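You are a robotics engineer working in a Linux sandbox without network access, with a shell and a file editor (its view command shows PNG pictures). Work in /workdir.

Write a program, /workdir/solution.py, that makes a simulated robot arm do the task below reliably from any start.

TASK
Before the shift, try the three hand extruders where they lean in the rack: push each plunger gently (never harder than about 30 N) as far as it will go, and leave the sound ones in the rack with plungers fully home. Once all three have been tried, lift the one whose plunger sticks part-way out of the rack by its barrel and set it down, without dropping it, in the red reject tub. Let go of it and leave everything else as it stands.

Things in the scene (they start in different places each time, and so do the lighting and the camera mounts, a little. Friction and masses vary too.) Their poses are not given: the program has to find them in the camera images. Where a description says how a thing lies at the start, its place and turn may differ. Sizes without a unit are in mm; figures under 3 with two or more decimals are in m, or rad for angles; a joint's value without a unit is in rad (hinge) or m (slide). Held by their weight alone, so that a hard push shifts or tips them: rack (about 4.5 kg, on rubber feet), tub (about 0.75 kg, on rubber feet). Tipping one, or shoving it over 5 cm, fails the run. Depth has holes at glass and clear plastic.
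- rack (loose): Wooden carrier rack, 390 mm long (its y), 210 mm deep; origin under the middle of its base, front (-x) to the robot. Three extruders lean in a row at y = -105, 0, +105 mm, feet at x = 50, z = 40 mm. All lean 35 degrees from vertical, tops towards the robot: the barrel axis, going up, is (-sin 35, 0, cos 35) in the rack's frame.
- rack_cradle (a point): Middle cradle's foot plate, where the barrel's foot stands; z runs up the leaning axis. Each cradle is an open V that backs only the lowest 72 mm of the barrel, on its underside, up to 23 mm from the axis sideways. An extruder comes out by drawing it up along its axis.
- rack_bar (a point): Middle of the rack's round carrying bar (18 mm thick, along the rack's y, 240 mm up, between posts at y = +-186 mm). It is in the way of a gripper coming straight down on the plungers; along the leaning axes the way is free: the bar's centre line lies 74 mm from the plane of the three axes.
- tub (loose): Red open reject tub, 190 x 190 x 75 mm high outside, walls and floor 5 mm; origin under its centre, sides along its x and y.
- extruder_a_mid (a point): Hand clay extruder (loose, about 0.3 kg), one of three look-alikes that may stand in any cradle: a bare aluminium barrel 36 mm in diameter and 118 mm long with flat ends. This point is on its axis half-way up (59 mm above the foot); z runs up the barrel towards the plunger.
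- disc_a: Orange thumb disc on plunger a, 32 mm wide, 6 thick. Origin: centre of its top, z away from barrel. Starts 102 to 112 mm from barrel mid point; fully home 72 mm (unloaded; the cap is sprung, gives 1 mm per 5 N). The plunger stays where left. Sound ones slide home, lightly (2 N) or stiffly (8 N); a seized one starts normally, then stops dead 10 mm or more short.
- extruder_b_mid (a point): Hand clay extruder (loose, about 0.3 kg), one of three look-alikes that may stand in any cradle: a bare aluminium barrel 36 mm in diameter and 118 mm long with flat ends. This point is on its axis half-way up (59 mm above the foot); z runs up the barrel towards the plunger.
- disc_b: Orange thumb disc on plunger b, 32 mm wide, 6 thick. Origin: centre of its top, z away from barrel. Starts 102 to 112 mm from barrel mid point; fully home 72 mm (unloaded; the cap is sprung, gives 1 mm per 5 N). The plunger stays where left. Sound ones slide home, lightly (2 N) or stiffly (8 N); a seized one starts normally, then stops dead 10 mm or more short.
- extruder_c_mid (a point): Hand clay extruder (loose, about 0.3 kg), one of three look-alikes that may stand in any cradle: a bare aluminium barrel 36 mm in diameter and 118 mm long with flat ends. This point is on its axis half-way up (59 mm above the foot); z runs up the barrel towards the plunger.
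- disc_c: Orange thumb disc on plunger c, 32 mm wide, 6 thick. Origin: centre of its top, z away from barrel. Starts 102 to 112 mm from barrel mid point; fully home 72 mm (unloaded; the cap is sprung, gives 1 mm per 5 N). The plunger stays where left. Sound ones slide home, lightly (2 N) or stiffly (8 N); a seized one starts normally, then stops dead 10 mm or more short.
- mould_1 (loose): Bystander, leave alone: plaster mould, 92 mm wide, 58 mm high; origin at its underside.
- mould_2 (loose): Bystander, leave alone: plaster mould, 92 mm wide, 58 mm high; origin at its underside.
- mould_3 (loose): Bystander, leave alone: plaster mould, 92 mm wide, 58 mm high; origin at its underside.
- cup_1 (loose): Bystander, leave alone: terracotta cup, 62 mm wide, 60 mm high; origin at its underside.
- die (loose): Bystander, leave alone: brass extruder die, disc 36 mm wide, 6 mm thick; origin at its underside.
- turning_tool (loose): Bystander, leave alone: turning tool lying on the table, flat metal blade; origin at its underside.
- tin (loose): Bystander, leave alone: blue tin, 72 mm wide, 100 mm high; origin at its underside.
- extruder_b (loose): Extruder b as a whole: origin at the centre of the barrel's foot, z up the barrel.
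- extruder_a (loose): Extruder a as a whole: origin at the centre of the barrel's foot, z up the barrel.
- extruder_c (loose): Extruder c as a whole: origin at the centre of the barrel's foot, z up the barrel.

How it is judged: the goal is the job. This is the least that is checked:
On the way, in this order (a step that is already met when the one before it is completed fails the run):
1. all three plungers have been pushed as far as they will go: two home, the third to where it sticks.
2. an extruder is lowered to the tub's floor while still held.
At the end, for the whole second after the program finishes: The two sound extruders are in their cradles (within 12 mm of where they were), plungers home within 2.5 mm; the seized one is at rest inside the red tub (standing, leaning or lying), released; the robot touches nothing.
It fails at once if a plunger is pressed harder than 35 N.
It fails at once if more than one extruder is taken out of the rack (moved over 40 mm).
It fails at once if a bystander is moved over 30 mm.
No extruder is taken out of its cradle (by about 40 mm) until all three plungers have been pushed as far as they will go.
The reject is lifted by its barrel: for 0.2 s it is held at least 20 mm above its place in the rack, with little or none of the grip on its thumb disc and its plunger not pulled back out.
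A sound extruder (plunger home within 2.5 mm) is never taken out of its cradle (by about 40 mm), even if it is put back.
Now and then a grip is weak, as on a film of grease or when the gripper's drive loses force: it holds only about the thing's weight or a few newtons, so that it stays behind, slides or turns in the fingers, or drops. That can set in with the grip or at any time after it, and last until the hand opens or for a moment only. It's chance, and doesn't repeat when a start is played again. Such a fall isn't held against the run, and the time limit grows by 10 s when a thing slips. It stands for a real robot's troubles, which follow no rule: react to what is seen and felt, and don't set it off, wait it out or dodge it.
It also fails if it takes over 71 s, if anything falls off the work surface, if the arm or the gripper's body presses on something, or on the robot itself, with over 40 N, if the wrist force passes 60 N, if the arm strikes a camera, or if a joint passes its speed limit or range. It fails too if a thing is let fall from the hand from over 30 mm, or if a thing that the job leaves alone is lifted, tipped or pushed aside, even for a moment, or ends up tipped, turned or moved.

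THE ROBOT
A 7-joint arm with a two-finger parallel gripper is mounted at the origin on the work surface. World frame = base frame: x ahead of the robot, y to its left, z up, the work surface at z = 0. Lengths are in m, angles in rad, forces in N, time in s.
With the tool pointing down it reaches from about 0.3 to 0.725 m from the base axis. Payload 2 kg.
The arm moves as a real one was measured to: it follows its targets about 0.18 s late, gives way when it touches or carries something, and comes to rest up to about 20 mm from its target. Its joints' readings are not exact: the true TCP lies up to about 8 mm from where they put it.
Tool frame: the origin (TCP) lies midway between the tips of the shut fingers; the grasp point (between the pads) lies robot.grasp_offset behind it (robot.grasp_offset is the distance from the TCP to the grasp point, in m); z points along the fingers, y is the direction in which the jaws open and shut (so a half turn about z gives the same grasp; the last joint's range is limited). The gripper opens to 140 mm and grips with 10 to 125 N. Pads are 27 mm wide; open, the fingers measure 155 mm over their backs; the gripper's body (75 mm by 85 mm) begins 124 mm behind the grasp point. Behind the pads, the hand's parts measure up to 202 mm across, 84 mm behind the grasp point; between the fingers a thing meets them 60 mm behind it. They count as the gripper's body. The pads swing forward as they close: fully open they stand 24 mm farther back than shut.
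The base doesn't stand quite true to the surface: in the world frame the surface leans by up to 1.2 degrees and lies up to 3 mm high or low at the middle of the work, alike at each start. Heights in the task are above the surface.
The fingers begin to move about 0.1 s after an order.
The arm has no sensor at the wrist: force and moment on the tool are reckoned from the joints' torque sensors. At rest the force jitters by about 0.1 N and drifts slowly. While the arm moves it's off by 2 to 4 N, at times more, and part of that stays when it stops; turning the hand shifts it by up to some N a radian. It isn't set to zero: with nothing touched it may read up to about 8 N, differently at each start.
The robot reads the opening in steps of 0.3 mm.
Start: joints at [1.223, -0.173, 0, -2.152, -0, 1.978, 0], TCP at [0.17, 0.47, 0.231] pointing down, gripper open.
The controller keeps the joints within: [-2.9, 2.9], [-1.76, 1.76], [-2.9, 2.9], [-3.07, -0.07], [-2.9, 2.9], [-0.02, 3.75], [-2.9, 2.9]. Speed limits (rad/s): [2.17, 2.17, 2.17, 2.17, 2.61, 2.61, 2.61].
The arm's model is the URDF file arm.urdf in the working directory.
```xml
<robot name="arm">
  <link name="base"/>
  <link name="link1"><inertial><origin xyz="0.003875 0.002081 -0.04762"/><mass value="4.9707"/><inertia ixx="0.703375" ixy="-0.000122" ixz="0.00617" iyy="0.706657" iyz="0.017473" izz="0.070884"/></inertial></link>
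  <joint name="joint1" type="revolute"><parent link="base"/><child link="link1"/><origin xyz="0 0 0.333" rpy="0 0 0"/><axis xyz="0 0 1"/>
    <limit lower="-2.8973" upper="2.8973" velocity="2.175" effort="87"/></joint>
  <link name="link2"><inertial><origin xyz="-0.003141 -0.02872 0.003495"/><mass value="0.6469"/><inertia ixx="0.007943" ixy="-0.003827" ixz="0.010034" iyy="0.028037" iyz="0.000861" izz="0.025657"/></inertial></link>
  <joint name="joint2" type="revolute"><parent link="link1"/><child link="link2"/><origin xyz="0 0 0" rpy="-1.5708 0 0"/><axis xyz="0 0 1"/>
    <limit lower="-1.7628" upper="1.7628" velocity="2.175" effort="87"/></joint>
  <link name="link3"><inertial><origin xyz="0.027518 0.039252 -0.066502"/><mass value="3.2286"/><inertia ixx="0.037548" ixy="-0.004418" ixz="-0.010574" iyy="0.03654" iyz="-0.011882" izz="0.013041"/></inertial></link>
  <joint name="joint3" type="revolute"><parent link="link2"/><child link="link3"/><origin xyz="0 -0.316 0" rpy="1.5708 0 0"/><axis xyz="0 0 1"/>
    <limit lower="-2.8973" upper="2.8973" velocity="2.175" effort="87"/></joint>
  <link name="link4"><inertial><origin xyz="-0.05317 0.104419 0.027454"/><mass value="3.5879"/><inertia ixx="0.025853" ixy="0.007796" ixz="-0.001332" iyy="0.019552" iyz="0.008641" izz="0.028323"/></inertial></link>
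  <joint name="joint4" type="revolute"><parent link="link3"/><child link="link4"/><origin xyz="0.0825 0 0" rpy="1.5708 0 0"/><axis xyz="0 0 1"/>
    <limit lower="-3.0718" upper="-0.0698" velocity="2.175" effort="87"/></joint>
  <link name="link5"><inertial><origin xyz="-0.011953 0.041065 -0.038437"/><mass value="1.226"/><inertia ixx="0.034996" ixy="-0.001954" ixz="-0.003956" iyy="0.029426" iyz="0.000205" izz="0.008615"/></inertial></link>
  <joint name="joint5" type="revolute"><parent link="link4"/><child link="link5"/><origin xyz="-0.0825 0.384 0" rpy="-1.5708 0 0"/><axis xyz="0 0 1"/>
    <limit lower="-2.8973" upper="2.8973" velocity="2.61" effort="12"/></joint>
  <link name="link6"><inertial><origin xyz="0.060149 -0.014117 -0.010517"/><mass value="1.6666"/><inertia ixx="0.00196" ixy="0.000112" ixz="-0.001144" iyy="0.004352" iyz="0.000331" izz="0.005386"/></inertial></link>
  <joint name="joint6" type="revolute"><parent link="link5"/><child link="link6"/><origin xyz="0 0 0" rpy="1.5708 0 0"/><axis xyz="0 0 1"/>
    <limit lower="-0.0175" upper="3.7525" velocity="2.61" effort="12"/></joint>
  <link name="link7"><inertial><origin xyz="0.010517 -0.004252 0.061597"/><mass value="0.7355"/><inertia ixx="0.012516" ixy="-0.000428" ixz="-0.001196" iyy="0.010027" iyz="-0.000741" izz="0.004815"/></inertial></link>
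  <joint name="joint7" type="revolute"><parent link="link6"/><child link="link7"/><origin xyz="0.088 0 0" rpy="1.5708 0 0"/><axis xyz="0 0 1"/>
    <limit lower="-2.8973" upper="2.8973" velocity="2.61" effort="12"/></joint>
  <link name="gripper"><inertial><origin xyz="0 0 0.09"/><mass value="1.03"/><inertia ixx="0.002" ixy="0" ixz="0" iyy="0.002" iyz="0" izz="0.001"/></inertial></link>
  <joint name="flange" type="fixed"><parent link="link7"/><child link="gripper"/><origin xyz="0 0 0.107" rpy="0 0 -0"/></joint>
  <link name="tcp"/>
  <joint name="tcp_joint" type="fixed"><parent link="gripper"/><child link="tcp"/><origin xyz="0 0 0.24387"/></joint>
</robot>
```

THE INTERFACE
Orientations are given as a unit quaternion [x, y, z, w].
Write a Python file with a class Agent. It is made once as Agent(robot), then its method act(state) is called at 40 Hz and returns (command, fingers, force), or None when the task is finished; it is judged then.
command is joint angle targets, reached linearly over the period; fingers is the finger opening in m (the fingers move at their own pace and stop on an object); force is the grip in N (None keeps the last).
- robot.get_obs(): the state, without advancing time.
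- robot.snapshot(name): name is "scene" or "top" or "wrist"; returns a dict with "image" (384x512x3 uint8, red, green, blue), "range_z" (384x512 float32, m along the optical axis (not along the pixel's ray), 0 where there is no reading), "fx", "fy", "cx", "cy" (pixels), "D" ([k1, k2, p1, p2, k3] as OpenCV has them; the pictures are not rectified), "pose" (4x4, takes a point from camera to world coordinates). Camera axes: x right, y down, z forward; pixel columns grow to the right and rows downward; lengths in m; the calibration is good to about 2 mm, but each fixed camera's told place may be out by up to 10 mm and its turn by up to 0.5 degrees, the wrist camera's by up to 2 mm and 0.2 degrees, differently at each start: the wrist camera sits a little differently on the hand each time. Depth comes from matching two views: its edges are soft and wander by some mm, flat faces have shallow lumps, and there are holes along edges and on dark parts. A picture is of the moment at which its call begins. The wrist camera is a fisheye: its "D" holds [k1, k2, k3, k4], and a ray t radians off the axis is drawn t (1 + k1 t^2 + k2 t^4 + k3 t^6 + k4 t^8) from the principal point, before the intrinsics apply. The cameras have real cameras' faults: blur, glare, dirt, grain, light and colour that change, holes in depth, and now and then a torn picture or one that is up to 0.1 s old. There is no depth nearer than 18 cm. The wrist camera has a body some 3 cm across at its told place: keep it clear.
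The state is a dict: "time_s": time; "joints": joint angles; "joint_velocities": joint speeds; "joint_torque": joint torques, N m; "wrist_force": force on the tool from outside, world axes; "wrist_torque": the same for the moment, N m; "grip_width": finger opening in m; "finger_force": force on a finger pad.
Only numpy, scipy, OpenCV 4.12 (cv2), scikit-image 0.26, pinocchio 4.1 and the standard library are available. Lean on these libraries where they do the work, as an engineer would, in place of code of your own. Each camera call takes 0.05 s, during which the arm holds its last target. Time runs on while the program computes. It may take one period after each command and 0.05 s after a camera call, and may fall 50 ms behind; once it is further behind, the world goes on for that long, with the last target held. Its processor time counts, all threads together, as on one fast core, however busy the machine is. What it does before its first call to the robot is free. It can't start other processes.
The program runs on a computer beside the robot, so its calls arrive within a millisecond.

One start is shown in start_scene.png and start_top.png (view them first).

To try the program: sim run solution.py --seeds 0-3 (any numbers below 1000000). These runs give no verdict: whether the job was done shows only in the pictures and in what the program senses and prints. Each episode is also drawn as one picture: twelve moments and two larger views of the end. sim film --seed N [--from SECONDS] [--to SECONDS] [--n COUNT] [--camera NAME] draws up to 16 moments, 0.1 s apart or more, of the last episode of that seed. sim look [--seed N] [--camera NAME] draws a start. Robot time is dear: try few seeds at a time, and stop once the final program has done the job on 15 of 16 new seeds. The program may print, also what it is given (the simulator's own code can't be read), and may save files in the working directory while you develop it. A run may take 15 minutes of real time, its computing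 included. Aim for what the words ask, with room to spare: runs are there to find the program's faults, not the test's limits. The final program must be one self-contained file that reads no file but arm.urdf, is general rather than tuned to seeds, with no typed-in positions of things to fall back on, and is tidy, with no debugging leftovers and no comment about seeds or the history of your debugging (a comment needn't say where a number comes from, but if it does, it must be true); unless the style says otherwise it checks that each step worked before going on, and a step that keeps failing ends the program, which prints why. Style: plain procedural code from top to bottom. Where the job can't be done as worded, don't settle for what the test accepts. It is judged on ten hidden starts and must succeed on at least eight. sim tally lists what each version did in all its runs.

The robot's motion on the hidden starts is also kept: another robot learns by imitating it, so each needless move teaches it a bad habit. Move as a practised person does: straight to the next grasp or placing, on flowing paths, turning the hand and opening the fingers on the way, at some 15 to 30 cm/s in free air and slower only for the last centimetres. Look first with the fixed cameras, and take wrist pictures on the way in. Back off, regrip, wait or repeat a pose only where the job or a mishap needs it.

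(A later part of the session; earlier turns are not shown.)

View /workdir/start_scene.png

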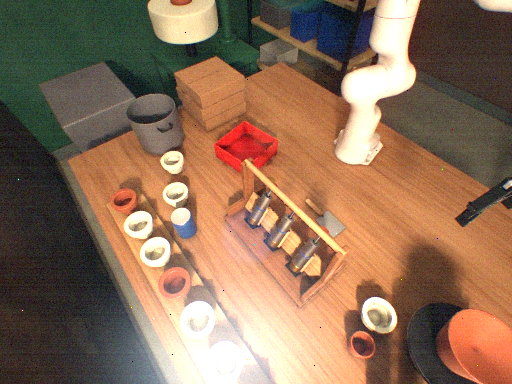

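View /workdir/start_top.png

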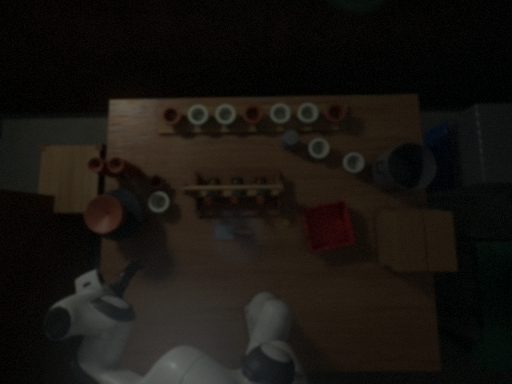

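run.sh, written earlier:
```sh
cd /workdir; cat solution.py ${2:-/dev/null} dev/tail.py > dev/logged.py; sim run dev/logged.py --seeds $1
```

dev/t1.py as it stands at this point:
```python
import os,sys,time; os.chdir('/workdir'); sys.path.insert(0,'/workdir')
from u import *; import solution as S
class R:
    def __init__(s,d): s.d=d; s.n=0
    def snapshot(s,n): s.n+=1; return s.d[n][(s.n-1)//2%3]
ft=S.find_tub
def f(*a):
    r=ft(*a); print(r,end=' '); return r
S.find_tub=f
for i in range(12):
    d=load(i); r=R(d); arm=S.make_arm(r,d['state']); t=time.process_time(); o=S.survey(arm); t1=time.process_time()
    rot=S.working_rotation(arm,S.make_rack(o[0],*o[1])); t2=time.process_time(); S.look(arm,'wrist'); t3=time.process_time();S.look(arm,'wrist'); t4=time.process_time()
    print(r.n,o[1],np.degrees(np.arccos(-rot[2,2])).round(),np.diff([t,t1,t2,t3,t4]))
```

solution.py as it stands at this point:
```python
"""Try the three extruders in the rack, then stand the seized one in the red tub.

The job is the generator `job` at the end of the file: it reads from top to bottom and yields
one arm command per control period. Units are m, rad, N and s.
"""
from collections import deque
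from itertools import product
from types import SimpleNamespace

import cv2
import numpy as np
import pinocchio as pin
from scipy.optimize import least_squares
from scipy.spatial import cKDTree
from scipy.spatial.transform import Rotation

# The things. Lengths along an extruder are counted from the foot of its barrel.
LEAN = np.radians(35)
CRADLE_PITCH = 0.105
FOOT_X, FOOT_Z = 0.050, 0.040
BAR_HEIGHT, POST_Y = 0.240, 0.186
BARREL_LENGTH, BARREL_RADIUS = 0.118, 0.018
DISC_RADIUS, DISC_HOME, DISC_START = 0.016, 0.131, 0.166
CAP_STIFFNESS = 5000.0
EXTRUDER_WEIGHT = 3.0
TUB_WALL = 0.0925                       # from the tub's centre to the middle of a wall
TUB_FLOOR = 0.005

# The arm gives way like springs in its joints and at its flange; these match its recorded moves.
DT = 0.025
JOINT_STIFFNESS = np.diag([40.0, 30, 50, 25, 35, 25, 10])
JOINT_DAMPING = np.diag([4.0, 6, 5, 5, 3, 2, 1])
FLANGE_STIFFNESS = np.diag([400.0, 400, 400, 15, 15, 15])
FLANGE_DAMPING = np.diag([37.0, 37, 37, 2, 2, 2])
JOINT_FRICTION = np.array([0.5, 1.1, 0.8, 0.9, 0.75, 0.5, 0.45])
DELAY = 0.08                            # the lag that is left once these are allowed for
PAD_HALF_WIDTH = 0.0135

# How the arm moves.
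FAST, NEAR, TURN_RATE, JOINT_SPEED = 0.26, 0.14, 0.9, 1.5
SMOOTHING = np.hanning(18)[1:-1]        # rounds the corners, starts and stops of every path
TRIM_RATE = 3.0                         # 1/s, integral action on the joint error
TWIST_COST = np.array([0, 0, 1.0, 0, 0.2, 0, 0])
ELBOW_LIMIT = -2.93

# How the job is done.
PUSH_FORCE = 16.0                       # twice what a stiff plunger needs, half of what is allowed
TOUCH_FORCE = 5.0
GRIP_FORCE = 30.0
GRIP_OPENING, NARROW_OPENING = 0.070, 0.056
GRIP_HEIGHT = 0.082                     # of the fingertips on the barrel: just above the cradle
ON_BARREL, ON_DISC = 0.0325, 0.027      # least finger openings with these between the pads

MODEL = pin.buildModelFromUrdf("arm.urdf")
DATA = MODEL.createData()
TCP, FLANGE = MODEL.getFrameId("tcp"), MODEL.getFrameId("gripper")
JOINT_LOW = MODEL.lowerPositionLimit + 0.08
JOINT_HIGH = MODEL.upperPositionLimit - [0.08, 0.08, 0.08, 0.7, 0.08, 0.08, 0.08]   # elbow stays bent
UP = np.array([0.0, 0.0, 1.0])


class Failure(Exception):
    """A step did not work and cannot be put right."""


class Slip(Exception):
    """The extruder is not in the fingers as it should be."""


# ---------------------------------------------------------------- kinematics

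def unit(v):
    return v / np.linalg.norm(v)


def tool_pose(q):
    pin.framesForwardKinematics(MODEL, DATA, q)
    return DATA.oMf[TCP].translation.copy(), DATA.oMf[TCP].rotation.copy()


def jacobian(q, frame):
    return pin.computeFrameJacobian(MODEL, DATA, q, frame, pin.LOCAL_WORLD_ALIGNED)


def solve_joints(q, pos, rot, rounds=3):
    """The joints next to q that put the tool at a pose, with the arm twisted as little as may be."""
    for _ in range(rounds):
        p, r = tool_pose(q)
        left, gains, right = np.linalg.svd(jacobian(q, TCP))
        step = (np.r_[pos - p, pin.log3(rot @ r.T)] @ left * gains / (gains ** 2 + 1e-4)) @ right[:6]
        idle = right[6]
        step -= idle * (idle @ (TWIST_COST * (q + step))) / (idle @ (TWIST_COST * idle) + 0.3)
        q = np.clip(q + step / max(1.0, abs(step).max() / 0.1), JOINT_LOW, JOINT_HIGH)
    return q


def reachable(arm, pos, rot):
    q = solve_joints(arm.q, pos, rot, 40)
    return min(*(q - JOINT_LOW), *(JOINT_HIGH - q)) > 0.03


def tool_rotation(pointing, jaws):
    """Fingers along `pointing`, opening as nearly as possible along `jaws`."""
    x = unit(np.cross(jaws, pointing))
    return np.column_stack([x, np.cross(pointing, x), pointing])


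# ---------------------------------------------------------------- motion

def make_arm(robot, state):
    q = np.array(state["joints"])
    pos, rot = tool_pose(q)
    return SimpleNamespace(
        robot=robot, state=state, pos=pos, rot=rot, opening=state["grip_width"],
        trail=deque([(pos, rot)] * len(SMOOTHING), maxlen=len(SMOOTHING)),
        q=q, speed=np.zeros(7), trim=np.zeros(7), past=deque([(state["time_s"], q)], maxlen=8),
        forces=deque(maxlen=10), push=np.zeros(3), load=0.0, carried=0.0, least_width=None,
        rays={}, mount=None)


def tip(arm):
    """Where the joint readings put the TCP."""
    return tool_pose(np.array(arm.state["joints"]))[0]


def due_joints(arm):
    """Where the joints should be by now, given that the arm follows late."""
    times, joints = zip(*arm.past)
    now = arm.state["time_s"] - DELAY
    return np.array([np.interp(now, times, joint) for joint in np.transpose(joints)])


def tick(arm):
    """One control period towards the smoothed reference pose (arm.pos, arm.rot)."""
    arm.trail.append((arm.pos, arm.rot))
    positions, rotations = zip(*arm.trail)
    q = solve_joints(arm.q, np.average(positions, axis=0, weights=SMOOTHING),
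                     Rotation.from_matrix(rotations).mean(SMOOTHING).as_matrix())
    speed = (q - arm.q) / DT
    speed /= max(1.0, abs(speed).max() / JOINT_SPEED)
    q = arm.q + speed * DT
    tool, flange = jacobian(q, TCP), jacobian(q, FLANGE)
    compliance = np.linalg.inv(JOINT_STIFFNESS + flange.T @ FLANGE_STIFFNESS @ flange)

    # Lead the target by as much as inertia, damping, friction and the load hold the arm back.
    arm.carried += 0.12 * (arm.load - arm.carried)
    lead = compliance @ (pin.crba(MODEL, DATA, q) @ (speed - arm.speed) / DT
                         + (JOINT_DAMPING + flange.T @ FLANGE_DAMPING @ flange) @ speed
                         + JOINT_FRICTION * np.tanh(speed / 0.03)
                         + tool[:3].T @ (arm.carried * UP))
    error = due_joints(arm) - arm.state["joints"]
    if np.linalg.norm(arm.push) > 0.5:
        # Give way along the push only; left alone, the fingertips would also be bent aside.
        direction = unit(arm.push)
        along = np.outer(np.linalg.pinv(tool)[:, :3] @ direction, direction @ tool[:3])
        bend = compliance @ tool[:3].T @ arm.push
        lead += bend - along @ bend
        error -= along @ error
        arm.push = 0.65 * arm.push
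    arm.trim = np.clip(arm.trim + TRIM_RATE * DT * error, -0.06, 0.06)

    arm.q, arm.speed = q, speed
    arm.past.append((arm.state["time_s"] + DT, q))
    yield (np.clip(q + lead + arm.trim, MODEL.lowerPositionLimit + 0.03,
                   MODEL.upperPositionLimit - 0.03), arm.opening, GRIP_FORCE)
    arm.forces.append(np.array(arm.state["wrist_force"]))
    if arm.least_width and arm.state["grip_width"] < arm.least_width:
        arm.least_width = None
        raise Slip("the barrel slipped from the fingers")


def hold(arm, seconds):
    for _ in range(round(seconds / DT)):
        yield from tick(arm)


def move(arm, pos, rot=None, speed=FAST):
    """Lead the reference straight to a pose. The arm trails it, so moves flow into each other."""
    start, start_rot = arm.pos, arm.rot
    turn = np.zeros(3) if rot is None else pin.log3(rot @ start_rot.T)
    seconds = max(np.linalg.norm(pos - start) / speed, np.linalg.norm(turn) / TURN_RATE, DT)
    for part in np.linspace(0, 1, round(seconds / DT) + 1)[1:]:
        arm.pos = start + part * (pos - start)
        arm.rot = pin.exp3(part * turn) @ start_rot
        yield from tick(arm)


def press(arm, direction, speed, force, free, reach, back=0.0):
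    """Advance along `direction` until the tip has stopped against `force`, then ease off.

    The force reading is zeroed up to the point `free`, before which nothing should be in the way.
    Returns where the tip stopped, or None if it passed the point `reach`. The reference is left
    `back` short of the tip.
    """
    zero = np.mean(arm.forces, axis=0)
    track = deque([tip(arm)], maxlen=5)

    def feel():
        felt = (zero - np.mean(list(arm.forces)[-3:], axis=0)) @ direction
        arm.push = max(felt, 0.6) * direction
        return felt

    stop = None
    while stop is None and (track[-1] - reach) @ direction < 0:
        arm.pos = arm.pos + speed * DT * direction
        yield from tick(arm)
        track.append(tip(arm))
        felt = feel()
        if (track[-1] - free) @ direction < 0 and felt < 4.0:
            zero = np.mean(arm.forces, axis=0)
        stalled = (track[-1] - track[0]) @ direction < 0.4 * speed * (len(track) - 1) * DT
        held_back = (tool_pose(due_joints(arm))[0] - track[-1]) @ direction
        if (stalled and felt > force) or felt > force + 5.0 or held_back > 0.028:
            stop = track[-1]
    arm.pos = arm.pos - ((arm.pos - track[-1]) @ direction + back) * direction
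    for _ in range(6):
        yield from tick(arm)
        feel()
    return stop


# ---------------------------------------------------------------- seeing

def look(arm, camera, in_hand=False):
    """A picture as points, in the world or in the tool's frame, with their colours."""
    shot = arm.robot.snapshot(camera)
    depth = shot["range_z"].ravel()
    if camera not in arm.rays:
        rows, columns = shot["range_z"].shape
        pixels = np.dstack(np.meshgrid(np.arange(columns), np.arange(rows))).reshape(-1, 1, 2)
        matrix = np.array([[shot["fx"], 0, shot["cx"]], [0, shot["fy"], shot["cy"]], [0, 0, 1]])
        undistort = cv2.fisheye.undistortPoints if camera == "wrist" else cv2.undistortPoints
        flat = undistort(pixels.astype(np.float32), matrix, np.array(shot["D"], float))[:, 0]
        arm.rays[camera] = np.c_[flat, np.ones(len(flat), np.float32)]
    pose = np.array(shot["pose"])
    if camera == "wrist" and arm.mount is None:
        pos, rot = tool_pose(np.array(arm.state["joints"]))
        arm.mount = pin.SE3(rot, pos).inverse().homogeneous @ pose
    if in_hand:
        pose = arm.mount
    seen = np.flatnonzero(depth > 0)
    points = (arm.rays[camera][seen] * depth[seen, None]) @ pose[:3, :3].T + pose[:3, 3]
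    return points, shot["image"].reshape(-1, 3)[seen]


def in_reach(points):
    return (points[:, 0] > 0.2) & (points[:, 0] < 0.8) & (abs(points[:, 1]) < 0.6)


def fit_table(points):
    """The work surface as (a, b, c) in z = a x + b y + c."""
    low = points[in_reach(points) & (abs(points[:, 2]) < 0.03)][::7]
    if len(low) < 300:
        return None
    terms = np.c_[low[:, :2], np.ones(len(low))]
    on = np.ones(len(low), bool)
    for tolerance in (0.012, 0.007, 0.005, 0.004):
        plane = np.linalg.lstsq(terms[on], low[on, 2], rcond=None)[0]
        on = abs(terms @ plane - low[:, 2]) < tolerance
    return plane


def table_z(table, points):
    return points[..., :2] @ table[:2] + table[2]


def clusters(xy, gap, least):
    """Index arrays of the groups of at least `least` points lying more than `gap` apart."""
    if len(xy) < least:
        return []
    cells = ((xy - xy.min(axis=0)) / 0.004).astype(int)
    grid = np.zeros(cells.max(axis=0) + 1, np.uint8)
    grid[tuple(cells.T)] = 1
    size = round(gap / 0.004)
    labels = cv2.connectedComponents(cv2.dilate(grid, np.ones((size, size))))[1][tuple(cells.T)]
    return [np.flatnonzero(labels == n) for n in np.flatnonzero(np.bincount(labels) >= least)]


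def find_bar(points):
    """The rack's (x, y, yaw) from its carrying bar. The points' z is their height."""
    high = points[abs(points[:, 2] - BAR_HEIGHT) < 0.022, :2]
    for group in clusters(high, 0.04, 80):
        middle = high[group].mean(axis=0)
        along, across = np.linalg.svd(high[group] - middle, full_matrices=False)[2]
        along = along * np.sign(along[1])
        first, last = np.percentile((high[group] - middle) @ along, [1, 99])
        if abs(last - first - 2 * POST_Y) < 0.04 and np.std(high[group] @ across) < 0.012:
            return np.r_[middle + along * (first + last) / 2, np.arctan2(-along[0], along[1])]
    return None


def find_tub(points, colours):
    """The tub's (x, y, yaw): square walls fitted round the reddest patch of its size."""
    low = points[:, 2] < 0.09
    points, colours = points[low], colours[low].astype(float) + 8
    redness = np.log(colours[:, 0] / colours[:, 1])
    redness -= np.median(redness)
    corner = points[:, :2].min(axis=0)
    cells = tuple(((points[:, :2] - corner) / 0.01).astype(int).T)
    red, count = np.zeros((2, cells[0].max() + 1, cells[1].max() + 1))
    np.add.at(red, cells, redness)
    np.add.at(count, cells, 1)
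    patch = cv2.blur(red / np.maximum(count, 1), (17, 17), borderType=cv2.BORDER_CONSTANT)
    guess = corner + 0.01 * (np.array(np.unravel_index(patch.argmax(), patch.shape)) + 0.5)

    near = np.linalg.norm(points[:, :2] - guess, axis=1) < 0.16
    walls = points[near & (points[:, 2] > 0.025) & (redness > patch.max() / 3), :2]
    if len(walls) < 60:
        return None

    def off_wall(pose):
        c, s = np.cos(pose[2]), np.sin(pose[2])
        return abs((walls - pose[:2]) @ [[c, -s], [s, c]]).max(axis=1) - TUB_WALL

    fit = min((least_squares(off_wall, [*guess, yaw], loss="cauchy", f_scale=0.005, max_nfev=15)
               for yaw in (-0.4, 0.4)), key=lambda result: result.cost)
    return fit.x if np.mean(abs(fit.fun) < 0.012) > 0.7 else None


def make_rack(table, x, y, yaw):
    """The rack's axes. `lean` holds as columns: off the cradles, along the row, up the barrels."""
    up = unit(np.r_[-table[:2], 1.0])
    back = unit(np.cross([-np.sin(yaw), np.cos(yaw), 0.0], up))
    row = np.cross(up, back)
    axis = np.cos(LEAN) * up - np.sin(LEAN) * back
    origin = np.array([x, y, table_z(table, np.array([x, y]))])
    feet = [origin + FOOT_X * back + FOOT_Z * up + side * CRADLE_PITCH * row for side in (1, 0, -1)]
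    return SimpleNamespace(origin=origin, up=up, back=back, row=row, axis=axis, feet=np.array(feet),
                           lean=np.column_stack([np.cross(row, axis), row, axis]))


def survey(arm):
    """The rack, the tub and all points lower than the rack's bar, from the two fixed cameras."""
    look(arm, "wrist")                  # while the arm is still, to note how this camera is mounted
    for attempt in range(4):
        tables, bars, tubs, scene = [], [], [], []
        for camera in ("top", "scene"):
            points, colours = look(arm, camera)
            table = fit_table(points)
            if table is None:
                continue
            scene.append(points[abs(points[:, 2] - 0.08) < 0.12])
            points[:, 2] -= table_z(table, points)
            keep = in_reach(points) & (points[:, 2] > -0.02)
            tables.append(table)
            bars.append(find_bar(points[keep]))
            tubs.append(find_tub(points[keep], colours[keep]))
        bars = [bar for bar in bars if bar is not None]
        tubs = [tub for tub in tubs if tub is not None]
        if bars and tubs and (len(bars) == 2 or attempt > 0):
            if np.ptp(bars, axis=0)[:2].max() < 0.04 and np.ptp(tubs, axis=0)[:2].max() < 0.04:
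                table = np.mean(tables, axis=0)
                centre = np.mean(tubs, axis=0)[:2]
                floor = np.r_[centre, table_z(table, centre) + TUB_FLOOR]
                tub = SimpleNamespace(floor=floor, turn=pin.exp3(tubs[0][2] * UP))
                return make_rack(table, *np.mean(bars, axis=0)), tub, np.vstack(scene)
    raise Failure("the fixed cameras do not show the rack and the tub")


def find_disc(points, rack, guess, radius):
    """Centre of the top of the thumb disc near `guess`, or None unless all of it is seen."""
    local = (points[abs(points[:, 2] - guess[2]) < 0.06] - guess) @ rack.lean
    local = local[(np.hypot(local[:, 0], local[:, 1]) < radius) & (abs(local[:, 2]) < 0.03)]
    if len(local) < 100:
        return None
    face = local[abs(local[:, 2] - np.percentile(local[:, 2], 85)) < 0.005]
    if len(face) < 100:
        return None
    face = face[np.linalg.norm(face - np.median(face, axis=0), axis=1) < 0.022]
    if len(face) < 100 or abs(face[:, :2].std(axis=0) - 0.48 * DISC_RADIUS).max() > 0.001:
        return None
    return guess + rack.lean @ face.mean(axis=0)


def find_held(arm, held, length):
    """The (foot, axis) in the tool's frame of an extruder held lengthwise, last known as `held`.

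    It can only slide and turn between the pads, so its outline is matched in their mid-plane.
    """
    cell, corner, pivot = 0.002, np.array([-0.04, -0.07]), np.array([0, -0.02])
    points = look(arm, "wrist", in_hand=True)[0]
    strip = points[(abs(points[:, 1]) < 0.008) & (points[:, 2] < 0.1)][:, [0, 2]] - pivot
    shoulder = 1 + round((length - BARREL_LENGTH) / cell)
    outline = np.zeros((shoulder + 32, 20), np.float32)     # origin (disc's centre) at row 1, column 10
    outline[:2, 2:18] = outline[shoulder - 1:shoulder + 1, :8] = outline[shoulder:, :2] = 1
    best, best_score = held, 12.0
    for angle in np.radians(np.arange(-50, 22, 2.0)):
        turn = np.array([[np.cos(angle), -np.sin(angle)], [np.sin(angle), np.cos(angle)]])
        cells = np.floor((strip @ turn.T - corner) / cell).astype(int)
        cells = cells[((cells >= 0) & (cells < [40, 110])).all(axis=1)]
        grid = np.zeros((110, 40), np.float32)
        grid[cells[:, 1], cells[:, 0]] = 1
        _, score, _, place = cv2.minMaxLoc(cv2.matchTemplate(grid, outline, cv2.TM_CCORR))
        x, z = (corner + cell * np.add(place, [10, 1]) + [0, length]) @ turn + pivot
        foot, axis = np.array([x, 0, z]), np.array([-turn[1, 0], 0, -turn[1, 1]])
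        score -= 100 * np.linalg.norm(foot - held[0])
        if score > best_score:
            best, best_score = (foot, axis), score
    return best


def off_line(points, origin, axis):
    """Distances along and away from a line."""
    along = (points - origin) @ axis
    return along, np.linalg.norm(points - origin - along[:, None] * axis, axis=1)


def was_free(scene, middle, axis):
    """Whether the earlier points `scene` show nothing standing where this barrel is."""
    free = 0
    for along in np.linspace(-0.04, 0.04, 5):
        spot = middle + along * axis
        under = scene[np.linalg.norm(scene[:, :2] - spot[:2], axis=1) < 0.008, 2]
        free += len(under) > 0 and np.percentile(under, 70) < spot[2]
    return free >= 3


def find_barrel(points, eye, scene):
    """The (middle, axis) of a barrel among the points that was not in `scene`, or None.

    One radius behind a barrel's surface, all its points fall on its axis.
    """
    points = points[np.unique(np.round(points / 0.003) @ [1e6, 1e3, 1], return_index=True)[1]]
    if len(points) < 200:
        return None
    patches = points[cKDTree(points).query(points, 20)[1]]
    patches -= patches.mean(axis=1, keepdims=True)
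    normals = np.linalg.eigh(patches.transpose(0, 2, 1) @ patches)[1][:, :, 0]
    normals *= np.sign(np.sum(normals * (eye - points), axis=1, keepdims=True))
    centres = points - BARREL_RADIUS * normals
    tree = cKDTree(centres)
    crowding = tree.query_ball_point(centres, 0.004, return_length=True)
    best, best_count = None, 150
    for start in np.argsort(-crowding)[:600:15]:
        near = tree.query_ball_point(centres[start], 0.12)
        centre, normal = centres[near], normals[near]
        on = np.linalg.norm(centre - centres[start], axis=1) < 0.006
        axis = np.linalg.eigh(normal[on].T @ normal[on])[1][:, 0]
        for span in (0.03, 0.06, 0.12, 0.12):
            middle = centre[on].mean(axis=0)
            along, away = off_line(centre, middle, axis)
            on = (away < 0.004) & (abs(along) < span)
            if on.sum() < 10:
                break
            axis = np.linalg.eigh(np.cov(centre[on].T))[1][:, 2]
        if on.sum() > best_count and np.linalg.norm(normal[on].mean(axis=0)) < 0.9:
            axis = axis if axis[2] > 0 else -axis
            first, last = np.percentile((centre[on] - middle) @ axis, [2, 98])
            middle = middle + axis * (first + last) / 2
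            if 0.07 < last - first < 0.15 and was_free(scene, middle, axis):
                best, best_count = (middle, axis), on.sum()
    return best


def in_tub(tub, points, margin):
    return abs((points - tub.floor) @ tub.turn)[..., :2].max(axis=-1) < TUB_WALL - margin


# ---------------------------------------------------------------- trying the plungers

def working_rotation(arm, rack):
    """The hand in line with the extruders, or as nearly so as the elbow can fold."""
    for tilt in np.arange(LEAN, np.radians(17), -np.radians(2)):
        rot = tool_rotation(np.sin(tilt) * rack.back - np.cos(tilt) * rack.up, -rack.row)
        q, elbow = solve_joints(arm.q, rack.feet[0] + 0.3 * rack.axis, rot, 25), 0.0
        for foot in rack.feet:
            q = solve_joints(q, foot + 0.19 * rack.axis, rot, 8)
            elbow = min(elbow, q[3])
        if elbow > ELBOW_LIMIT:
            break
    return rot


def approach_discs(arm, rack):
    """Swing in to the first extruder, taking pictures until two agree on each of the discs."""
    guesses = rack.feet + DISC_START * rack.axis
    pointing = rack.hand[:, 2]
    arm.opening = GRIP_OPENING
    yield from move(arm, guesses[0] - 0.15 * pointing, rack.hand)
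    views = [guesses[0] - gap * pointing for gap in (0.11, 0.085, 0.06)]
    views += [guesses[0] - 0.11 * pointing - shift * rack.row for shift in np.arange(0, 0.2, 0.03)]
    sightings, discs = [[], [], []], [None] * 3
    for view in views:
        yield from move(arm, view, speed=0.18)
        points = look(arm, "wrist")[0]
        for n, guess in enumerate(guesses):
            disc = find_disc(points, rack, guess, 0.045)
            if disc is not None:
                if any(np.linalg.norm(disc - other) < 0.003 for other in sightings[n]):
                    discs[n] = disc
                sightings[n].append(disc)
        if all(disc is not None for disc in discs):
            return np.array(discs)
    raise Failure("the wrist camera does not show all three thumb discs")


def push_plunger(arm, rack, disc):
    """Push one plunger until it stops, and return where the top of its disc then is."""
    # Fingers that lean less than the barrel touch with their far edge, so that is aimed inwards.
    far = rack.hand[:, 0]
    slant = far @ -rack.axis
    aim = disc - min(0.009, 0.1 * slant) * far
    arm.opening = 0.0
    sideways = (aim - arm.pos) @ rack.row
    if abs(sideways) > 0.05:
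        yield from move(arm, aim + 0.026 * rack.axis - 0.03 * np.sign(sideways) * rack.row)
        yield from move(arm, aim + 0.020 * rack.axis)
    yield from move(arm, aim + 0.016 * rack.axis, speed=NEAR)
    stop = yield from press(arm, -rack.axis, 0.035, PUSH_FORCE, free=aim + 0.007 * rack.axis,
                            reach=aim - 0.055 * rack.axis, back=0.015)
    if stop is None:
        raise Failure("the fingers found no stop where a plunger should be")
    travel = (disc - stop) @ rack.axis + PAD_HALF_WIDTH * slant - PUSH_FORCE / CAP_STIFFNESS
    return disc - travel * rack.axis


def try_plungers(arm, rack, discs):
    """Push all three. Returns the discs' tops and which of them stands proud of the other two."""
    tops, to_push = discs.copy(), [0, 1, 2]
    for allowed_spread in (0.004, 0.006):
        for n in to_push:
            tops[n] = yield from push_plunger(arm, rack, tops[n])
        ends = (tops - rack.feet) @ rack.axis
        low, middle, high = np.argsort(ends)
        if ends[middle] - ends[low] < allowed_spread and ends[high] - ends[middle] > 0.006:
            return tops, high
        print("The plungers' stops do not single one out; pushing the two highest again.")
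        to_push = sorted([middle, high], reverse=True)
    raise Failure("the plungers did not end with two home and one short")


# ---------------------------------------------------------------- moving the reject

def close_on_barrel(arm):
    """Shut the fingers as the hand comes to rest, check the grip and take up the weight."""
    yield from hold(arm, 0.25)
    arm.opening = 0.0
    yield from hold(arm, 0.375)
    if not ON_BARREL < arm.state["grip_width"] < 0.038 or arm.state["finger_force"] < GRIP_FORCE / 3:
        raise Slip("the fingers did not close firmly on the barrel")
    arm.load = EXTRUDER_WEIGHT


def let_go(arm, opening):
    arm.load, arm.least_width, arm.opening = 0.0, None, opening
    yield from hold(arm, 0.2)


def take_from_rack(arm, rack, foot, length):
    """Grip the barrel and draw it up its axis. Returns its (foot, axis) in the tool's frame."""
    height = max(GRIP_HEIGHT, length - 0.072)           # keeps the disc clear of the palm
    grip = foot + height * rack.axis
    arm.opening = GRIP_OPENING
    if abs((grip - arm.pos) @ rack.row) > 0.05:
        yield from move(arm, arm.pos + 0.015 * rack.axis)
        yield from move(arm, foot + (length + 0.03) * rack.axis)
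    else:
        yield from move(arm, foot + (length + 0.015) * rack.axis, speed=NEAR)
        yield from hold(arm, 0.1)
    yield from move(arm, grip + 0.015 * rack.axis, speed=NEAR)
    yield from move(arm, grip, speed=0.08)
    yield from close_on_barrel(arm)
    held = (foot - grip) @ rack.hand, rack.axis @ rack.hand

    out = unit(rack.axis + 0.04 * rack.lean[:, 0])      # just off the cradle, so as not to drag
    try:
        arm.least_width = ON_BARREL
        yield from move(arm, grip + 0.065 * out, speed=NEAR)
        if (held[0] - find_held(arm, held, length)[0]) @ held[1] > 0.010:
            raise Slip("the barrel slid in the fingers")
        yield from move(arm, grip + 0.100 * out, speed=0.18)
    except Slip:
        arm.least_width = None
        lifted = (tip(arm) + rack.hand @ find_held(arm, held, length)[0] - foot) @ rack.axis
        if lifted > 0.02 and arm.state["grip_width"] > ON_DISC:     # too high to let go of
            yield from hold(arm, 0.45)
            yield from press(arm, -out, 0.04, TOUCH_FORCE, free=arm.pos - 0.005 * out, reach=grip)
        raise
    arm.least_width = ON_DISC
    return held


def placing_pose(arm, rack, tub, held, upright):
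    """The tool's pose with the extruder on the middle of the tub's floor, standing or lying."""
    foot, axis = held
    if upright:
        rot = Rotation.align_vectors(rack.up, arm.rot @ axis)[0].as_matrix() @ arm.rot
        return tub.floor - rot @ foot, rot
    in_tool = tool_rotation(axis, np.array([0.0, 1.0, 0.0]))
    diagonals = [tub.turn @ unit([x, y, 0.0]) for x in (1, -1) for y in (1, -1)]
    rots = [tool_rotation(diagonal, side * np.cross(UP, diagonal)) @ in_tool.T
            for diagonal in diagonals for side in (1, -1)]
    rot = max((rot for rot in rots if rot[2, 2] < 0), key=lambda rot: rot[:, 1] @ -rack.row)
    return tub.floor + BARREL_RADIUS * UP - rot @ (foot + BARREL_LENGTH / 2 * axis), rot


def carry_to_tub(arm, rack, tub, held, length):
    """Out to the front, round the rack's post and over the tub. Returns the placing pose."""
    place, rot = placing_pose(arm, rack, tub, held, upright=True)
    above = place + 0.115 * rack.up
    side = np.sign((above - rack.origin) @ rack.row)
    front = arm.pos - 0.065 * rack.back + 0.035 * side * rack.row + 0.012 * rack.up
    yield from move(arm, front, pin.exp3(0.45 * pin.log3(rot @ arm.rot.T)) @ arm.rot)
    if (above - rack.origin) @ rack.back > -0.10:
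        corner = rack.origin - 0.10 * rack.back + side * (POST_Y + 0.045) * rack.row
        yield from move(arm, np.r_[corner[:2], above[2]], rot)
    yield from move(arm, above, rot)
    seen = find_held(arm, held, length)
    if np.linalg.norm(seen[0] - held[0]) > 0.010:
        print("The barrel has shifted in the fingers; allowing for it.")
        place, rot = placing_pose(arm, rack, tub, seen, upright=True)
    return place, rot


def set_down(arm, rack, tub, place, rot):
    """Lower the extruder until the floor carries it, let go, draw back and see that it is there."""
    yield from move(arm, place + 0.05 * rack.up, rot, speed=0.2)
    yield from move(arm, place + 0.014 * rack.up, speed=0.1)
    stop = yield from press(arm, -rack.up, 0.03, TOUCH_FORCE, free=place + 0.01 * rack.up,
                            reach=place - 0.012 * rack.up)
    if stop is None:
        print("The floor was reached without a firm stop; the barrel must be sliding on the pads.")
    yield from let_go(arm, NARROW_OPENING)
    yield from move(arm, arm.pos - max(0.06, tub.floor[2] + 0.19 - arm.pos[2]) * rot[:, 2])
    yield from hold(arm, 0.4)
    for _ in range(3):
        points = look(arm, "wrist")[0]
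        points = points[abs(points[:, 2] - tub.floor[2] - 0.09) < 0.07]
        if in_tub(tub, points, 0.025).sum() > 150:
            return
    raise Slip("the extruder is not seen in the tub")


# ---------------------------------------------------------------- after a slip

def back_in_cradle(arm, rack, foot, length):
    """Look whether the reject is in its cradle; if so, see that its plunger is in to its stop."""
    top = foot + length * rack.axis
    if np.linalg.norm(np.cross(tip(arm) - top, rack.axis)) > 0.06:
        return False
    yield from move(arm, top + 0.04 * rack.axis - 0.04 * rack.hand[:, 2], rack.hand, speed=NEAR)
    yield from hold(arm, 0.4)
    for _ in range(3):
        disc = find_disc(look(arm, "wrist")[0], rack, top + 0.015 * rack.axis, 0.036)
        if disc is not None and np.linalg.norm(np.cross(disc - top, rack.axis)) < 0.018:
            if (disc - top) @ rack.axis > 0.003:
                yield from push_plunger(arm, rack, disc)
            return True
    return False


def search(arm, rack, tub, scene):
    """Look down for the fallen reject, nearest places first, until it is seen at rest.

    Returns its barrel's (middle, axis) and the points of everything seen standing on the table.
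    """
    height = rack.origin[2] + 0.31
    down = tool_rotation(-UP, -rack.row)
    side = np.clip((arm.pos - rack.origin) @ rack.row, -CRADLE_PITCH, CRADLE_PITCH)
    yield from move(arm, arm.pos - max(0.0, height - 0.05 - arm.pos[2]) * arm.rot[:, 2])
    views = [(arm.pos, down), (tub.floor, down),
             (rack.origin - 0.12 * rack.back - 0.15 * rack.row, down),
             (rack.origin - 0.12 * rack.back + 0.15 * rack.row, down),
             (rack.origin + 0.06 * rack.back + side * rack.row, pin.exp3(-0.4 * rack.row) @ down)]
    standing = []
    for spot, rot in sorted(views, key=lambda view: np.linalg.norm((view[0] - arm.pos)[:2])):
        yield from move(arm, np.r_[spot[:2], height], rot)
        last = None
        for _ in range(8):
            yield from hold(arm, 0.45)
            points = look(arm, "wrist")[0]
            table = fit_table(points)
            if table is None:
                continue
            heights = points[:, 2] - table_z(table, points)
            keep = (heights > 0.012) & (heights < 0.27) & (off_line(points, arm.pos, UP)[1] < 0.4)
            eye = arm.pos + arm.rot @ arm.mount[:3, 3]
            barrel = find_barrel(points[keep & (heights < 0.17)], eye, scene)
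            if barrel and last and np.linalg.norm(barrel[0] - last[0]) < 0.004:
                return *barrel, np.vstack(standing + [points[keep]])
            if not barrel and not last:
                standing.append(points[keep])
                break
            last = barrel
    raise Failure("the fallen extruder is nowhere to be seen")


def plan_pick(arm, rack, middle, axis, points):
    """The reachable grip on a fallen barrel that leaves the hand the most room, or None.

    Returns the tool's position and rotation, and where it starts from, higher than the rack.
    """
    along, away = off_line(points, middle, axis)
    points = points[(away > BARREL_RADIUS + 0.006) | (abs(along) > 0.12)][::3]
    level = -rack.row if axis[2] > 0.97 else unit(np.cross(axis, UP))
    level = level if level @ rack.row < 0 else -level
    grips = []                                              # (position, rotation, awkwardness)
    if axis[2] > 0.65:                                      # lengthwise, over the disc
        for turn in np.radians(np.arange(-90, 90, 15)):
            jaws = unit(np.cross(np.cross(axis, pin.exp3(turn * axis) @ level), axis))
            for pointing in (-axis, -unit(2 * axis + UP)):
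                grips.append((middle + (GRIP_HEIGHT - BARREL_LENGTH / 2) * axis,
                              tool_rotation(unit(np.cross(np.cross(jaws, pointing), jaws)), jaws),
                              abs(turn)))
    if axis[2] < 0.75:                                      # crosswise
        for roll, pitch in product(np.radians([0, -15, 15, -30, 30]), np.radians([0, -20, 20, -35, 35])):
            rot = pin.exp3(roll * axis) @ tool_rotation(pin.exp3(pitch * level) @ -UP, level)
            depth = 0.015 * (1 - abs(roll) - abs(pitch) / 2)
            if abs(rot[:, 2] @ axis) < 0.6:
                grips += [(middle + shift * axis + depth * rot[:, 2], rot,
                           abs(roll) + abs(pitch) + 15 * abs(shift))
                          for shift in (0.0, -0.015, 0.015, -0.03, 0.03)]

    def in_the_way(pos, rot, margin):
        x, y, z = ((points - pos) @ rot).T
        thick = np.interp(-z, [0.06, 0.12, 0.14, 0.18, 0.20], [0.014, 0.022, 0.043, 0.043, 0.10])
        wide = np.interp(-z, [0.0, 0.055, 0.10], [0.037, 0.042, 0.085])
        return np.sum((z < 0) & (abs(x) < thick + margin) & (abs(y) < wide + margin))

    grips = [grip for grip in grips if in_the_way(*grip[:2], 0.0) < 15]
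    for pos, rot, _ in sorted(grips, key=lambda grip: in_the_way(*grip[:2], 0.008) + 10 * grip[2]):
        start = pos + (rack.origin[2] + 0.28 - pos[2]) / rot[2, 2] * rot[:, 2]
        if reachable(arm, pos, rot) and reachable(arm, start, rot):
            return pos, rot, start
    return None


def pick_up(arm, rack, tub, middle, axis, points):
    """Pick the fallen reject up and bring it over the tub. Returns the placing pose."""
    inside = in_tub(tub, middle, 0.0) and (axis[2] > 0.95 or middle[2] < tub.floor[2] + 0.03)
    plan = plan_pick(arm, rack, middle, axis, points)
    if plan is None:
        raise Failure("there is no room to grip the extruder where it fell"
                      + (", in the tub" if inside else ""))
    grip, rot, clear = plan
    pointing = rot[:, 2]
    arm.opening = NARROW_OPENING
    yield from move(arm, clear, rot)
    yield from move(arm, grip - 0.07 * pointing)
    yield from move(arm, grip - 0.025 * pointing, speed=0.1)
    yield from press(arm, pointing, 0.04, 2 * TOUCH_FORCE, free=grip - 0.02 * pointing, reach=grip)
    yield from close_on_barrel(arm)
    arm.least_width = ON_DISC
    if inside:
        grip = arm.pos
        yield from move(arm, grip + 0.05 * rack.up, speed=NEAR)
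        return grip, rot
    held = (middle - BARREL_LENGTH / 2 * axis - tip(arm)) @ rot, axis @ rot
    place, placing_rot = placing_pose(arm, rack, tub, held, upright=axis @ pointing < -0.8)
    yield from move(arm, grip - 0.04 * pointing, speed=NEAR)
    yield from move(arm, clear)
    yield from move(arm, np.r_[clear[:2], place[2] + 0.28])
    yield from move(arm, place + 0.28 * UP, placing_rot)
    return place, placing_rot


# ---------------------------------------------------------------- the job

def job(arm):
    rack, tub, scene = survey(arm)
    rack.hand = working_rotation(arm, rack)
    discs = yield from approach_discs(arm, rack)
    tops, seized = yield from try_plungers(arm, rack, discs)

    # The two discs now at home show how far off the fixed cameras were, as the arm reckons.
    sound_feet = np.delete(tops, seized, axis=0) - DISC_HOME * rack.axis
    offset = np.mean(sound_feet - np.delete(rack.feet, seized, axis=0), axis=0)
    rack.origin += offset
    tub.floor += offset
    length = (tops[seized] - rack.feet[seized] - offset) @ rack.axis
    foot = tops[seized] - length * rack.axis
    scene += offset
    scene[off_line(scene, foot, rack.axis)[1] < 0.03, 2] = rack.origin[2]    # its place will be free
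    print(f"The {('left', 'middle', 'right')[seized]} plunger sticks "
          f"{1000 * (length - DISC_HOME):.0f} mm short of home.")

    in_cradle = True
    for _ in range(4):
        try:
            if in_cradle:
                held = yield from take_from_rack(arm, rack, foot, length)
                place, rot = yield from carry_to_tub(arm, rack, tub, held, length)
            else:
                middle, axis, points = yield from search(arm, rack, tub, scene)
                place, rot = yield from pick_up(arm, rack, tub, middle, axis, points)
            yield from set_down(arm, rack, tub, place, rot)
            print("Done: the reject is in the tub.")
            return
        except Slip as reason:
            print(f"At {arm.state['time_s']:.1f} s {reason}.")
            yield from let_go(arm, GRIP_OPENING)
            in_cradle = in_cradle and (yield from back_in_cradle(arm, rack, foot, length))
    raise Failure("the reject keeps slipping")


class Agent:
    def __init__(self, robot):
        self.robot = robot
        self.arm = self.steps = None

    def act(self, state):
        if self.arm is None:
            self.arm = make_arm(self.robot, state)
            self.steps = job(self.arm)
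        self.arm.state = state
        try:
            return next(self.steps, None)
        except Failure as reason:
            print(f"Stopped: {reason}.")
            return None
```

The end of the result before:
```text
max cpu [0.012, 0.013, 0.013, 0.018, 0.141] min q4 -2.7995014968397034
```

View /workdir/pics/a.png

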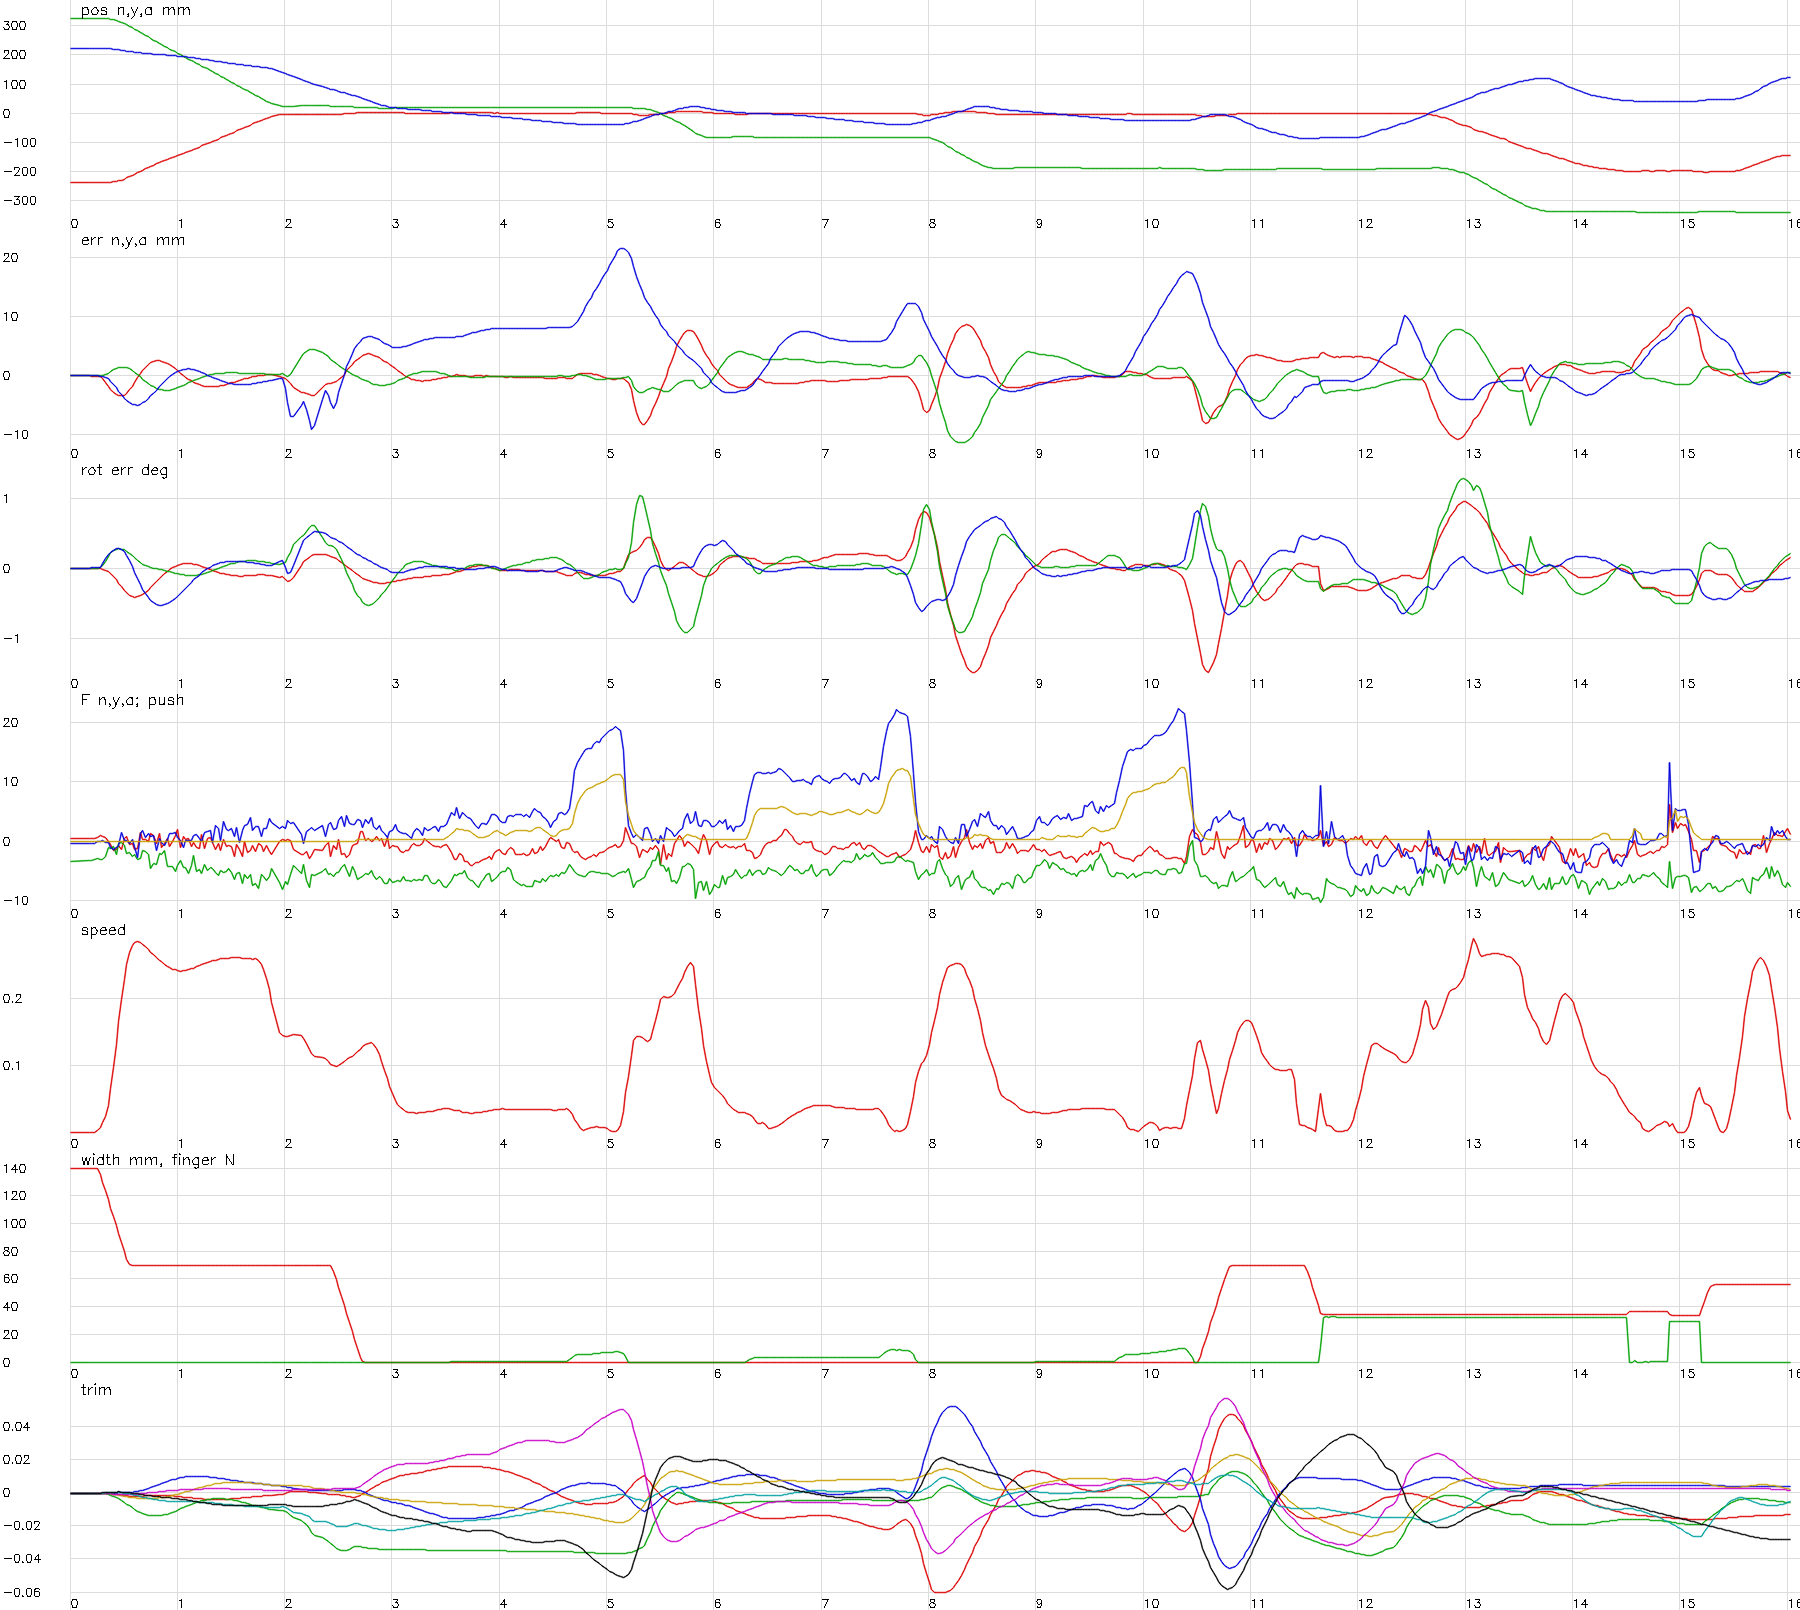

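```bash
cd /workdir; cat > dev/ed6.py <<'E'
s=open('solution.py').read()
def between(a,b,new):
    global s
    i=s.index(a); j=s.index(b,i); s=s[:i]+new+s[j:]
def rep(a,b):
    global s
    assert a in s,a; s=s.replace(a,b)
rep('''    q = solve_joints(arm.q, np.average(positions, axis=0, weights=SMOOTHING),
                     Rotation.from_matrix(rotations).mean(SMOOTHING).as_matrix())
    speed = (q - arm.q) / DT
''','''    pos = np.average(positions, axis=0, weights=SMOOTHING)
    rot = Rotation.from_matrix(rotations).mean(SMOOTHING).as_matrix()
    speed = (solve_joints(arm.q, pos, rot) - arm.q) / DT
''')
rep("        along = np.outer(np.linalg.pinv(tool)[:, :3] @ direction, direction @ tool[:3])\n",
"""        way = solve_joints(q, pos, rot) - solve_joints(q, pos - 0.01 * direction, rot)
        along = np.outer(way / 0.01, direction @ tool[:3])
""")
between("    arm.q, arm.speed = q, speed","    if arm.least_width and",'''    # The periods lost to a picture are skipped, so that the hand keeps its pace.
    now = arm.state["time_s"]
    clock = max(arm.past[-1][0] + DT, now - DT)
    arm.past.append((clock, q))
    arm.q, arm.speed = q, speed
    if clock > now + DT / 2:
        yield np.clip(q + lead + arm.trim, JOINT_LOW - 0.05, JOINT_HIGH + 0.05), arm.opening, GRIP_FORCE
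        arm.forces.append(np.array(arm.state["wrist_force"]))
''')
rep('''    if in_hand:
''','''    arm.state = arm.robot.get_obs()
    if in_hand:
''')
rep("while stop is None and (track[-1] - reach) @ direction < 0:","while stop is None and (track[-1] - reach) @ direction < 0 < 0.06 - (arm.pos - reach) @ direction:".replace("(track[-1] - reach) @ direction < 0 < 0.06 - (arm.pos - reach) @ direction","max((track[-1] - reach) @ direction, (arm.pos - reach) @ direction - 0.06) < 0"))
rep("held_back > 0.028","held_back > 0.032")
rep("    if len(walls) < 60:\n","    if len(walls) < 60 or np.linalg.eigvalsh(np.cov(walls.T))[0] < 0.035 ** 2:\n")
rep("(foot + BARREL_LENGTH / 2 * axis), rot","(foot + DISC_START / 2 * axis), rot")
rep('''    held = (middle - BARREL_LENGTH / 2 * axis - tip(arm)) @ rot, axis @ rot
    place, placing_rot = placing_pose(arm, rack, tub, held, upright=axis @ pointing < -0.8)
''','''    upright = axis @ pointing < -0.8
    along, away = off_line(points, middle, axis)
    beyond_ends = along[(away < BARREL_RADIUS) & (abs(abs(along) - 0.09) < 0.025)]
    if not upright and beyond_ends.sum() < 0:               # the plunger is at the other end
        axis = -axis
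    held = (middle - BARREL_LENGTH / 2 * axis - tip(arm)) @ rot, axis @ rot
    place, placing_rot = placing_pose(arm, rack, tub, held, upright)
''')
open('solution.py','w').write(s)
E
python dev/ed6.py; sed -i 's/o=S.survey(arm)/o=S.survey(arm)/; s/S.make_rack(o\[0\],\*o\[1\])/o[0]/; s/print(r.n,o\[1\],/print(r.n,/; s/def snapshot(s,n): s.n+=1; return s.d\[n\]\[(s.n-1)\/\/2%3\]/def get_obs(s): return s.d["state"]\n    def snapshot(s,n): s.n+=1; return s.d[n][1]/' dev/t1.py; (cd dev; python t1.py); bash dev/run.sh 12-13
```

```text
[ 0.4053 -0.3205  0.171 ] [ 0.4164 -0.3331  0.157 ] 5 29.0 [0.4746 0.0486 0.0164 0.0287]
[ 0.4459 -0.1626  0.2318] [ 0.433  -0.1622  0.2453] 5 35.0 [0.464  0.0135 0.0166 0.0165]
[ 0.4565 -0.3677 -0.2569] [ 0.4414 -0.3578 -0.2682] 5 29.0 [0.4317 0.0441 0.0165 0.0167]
[ 0.4345 -0.2226 -0.204 ] [ 0.4424 -0.2195 -0.1944] 5 32.0 [0.4114 0.0165 0.0154 0.0286]
[ 0.488  -0.3046 -0.2129] [ 0.4917 -0.2944 -0.2015] 5 23.0 [0.447  0.0622 0.0169 0.0168]
[ 0.4552 -0.3421 -0.2896] [ 0.462  -0.3496 -0.2825] 5 35.0 [0.4505 0.0144 0.0167 0.0153]
[ 0.5455 -0.3435 -0.0943] [ 0.5567 -0.3418 -0.0976] 5 35.0 [0.4299 0.0143 0.0166 0.0168]
[ 0.3875 -0.173   0.1545] [ 0.3819 -0.1599  0.1625] 5 35.0 [0.4314 0.0023 0.0288 0.0167]
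[ 0.4022 -0.377  -0.1041] [ 0.4123 -0.3742 -0.0883] 5 31.0 [0.4462 0.0304 0.0177 0.0166]
[ 0.4289 -0.2513  0.1582] [ 0.4169 -0.254   0.1686] 5 31.0 [0.4205 0.0304 0.0165 0.0167]
[ 0.4784 -0.3403  0.1936] [ 0.4807 -0.3368  0.1811] 5 31.0 [0.4322 0.0301 0.0178 0.0164]
[ 0.395  -0.2236  0.305 ] [ 0.4032 -0.2314  0.312 ] 5 26.0 [0.4612 0.0466 0.0173 0.0172]
seed 12: ran (19.53 s, 0.06 s of it while the program computed)
  peaks (forces smoothed over 0.04 s; joint_speed as a share of its limit): {'wrist_N': 18.03, 'joint_speed': 0.62}
  printed:
    The left plunger sticks 12 mm short of home.
    Done: the reject is in the tub.
    log 92783
seed 13: ran (19.29 s, 0.07 s of it while the program computed)
  peaks (forces smoothed over 0.04 s; joint_speed as a share of its limit): {'wrist_N': 18.85, 'joint_speed': 0.52}
  printed:
    The middle plunger sticks 12 mm short of home.
    Done: the reject is in the tub.
    log 51448
seed 12 drawn, picture: /workdir/pics/film_37_12.png
seed 13 drawn, picture: /workdir/pics/film_37_13.png
2 run
```

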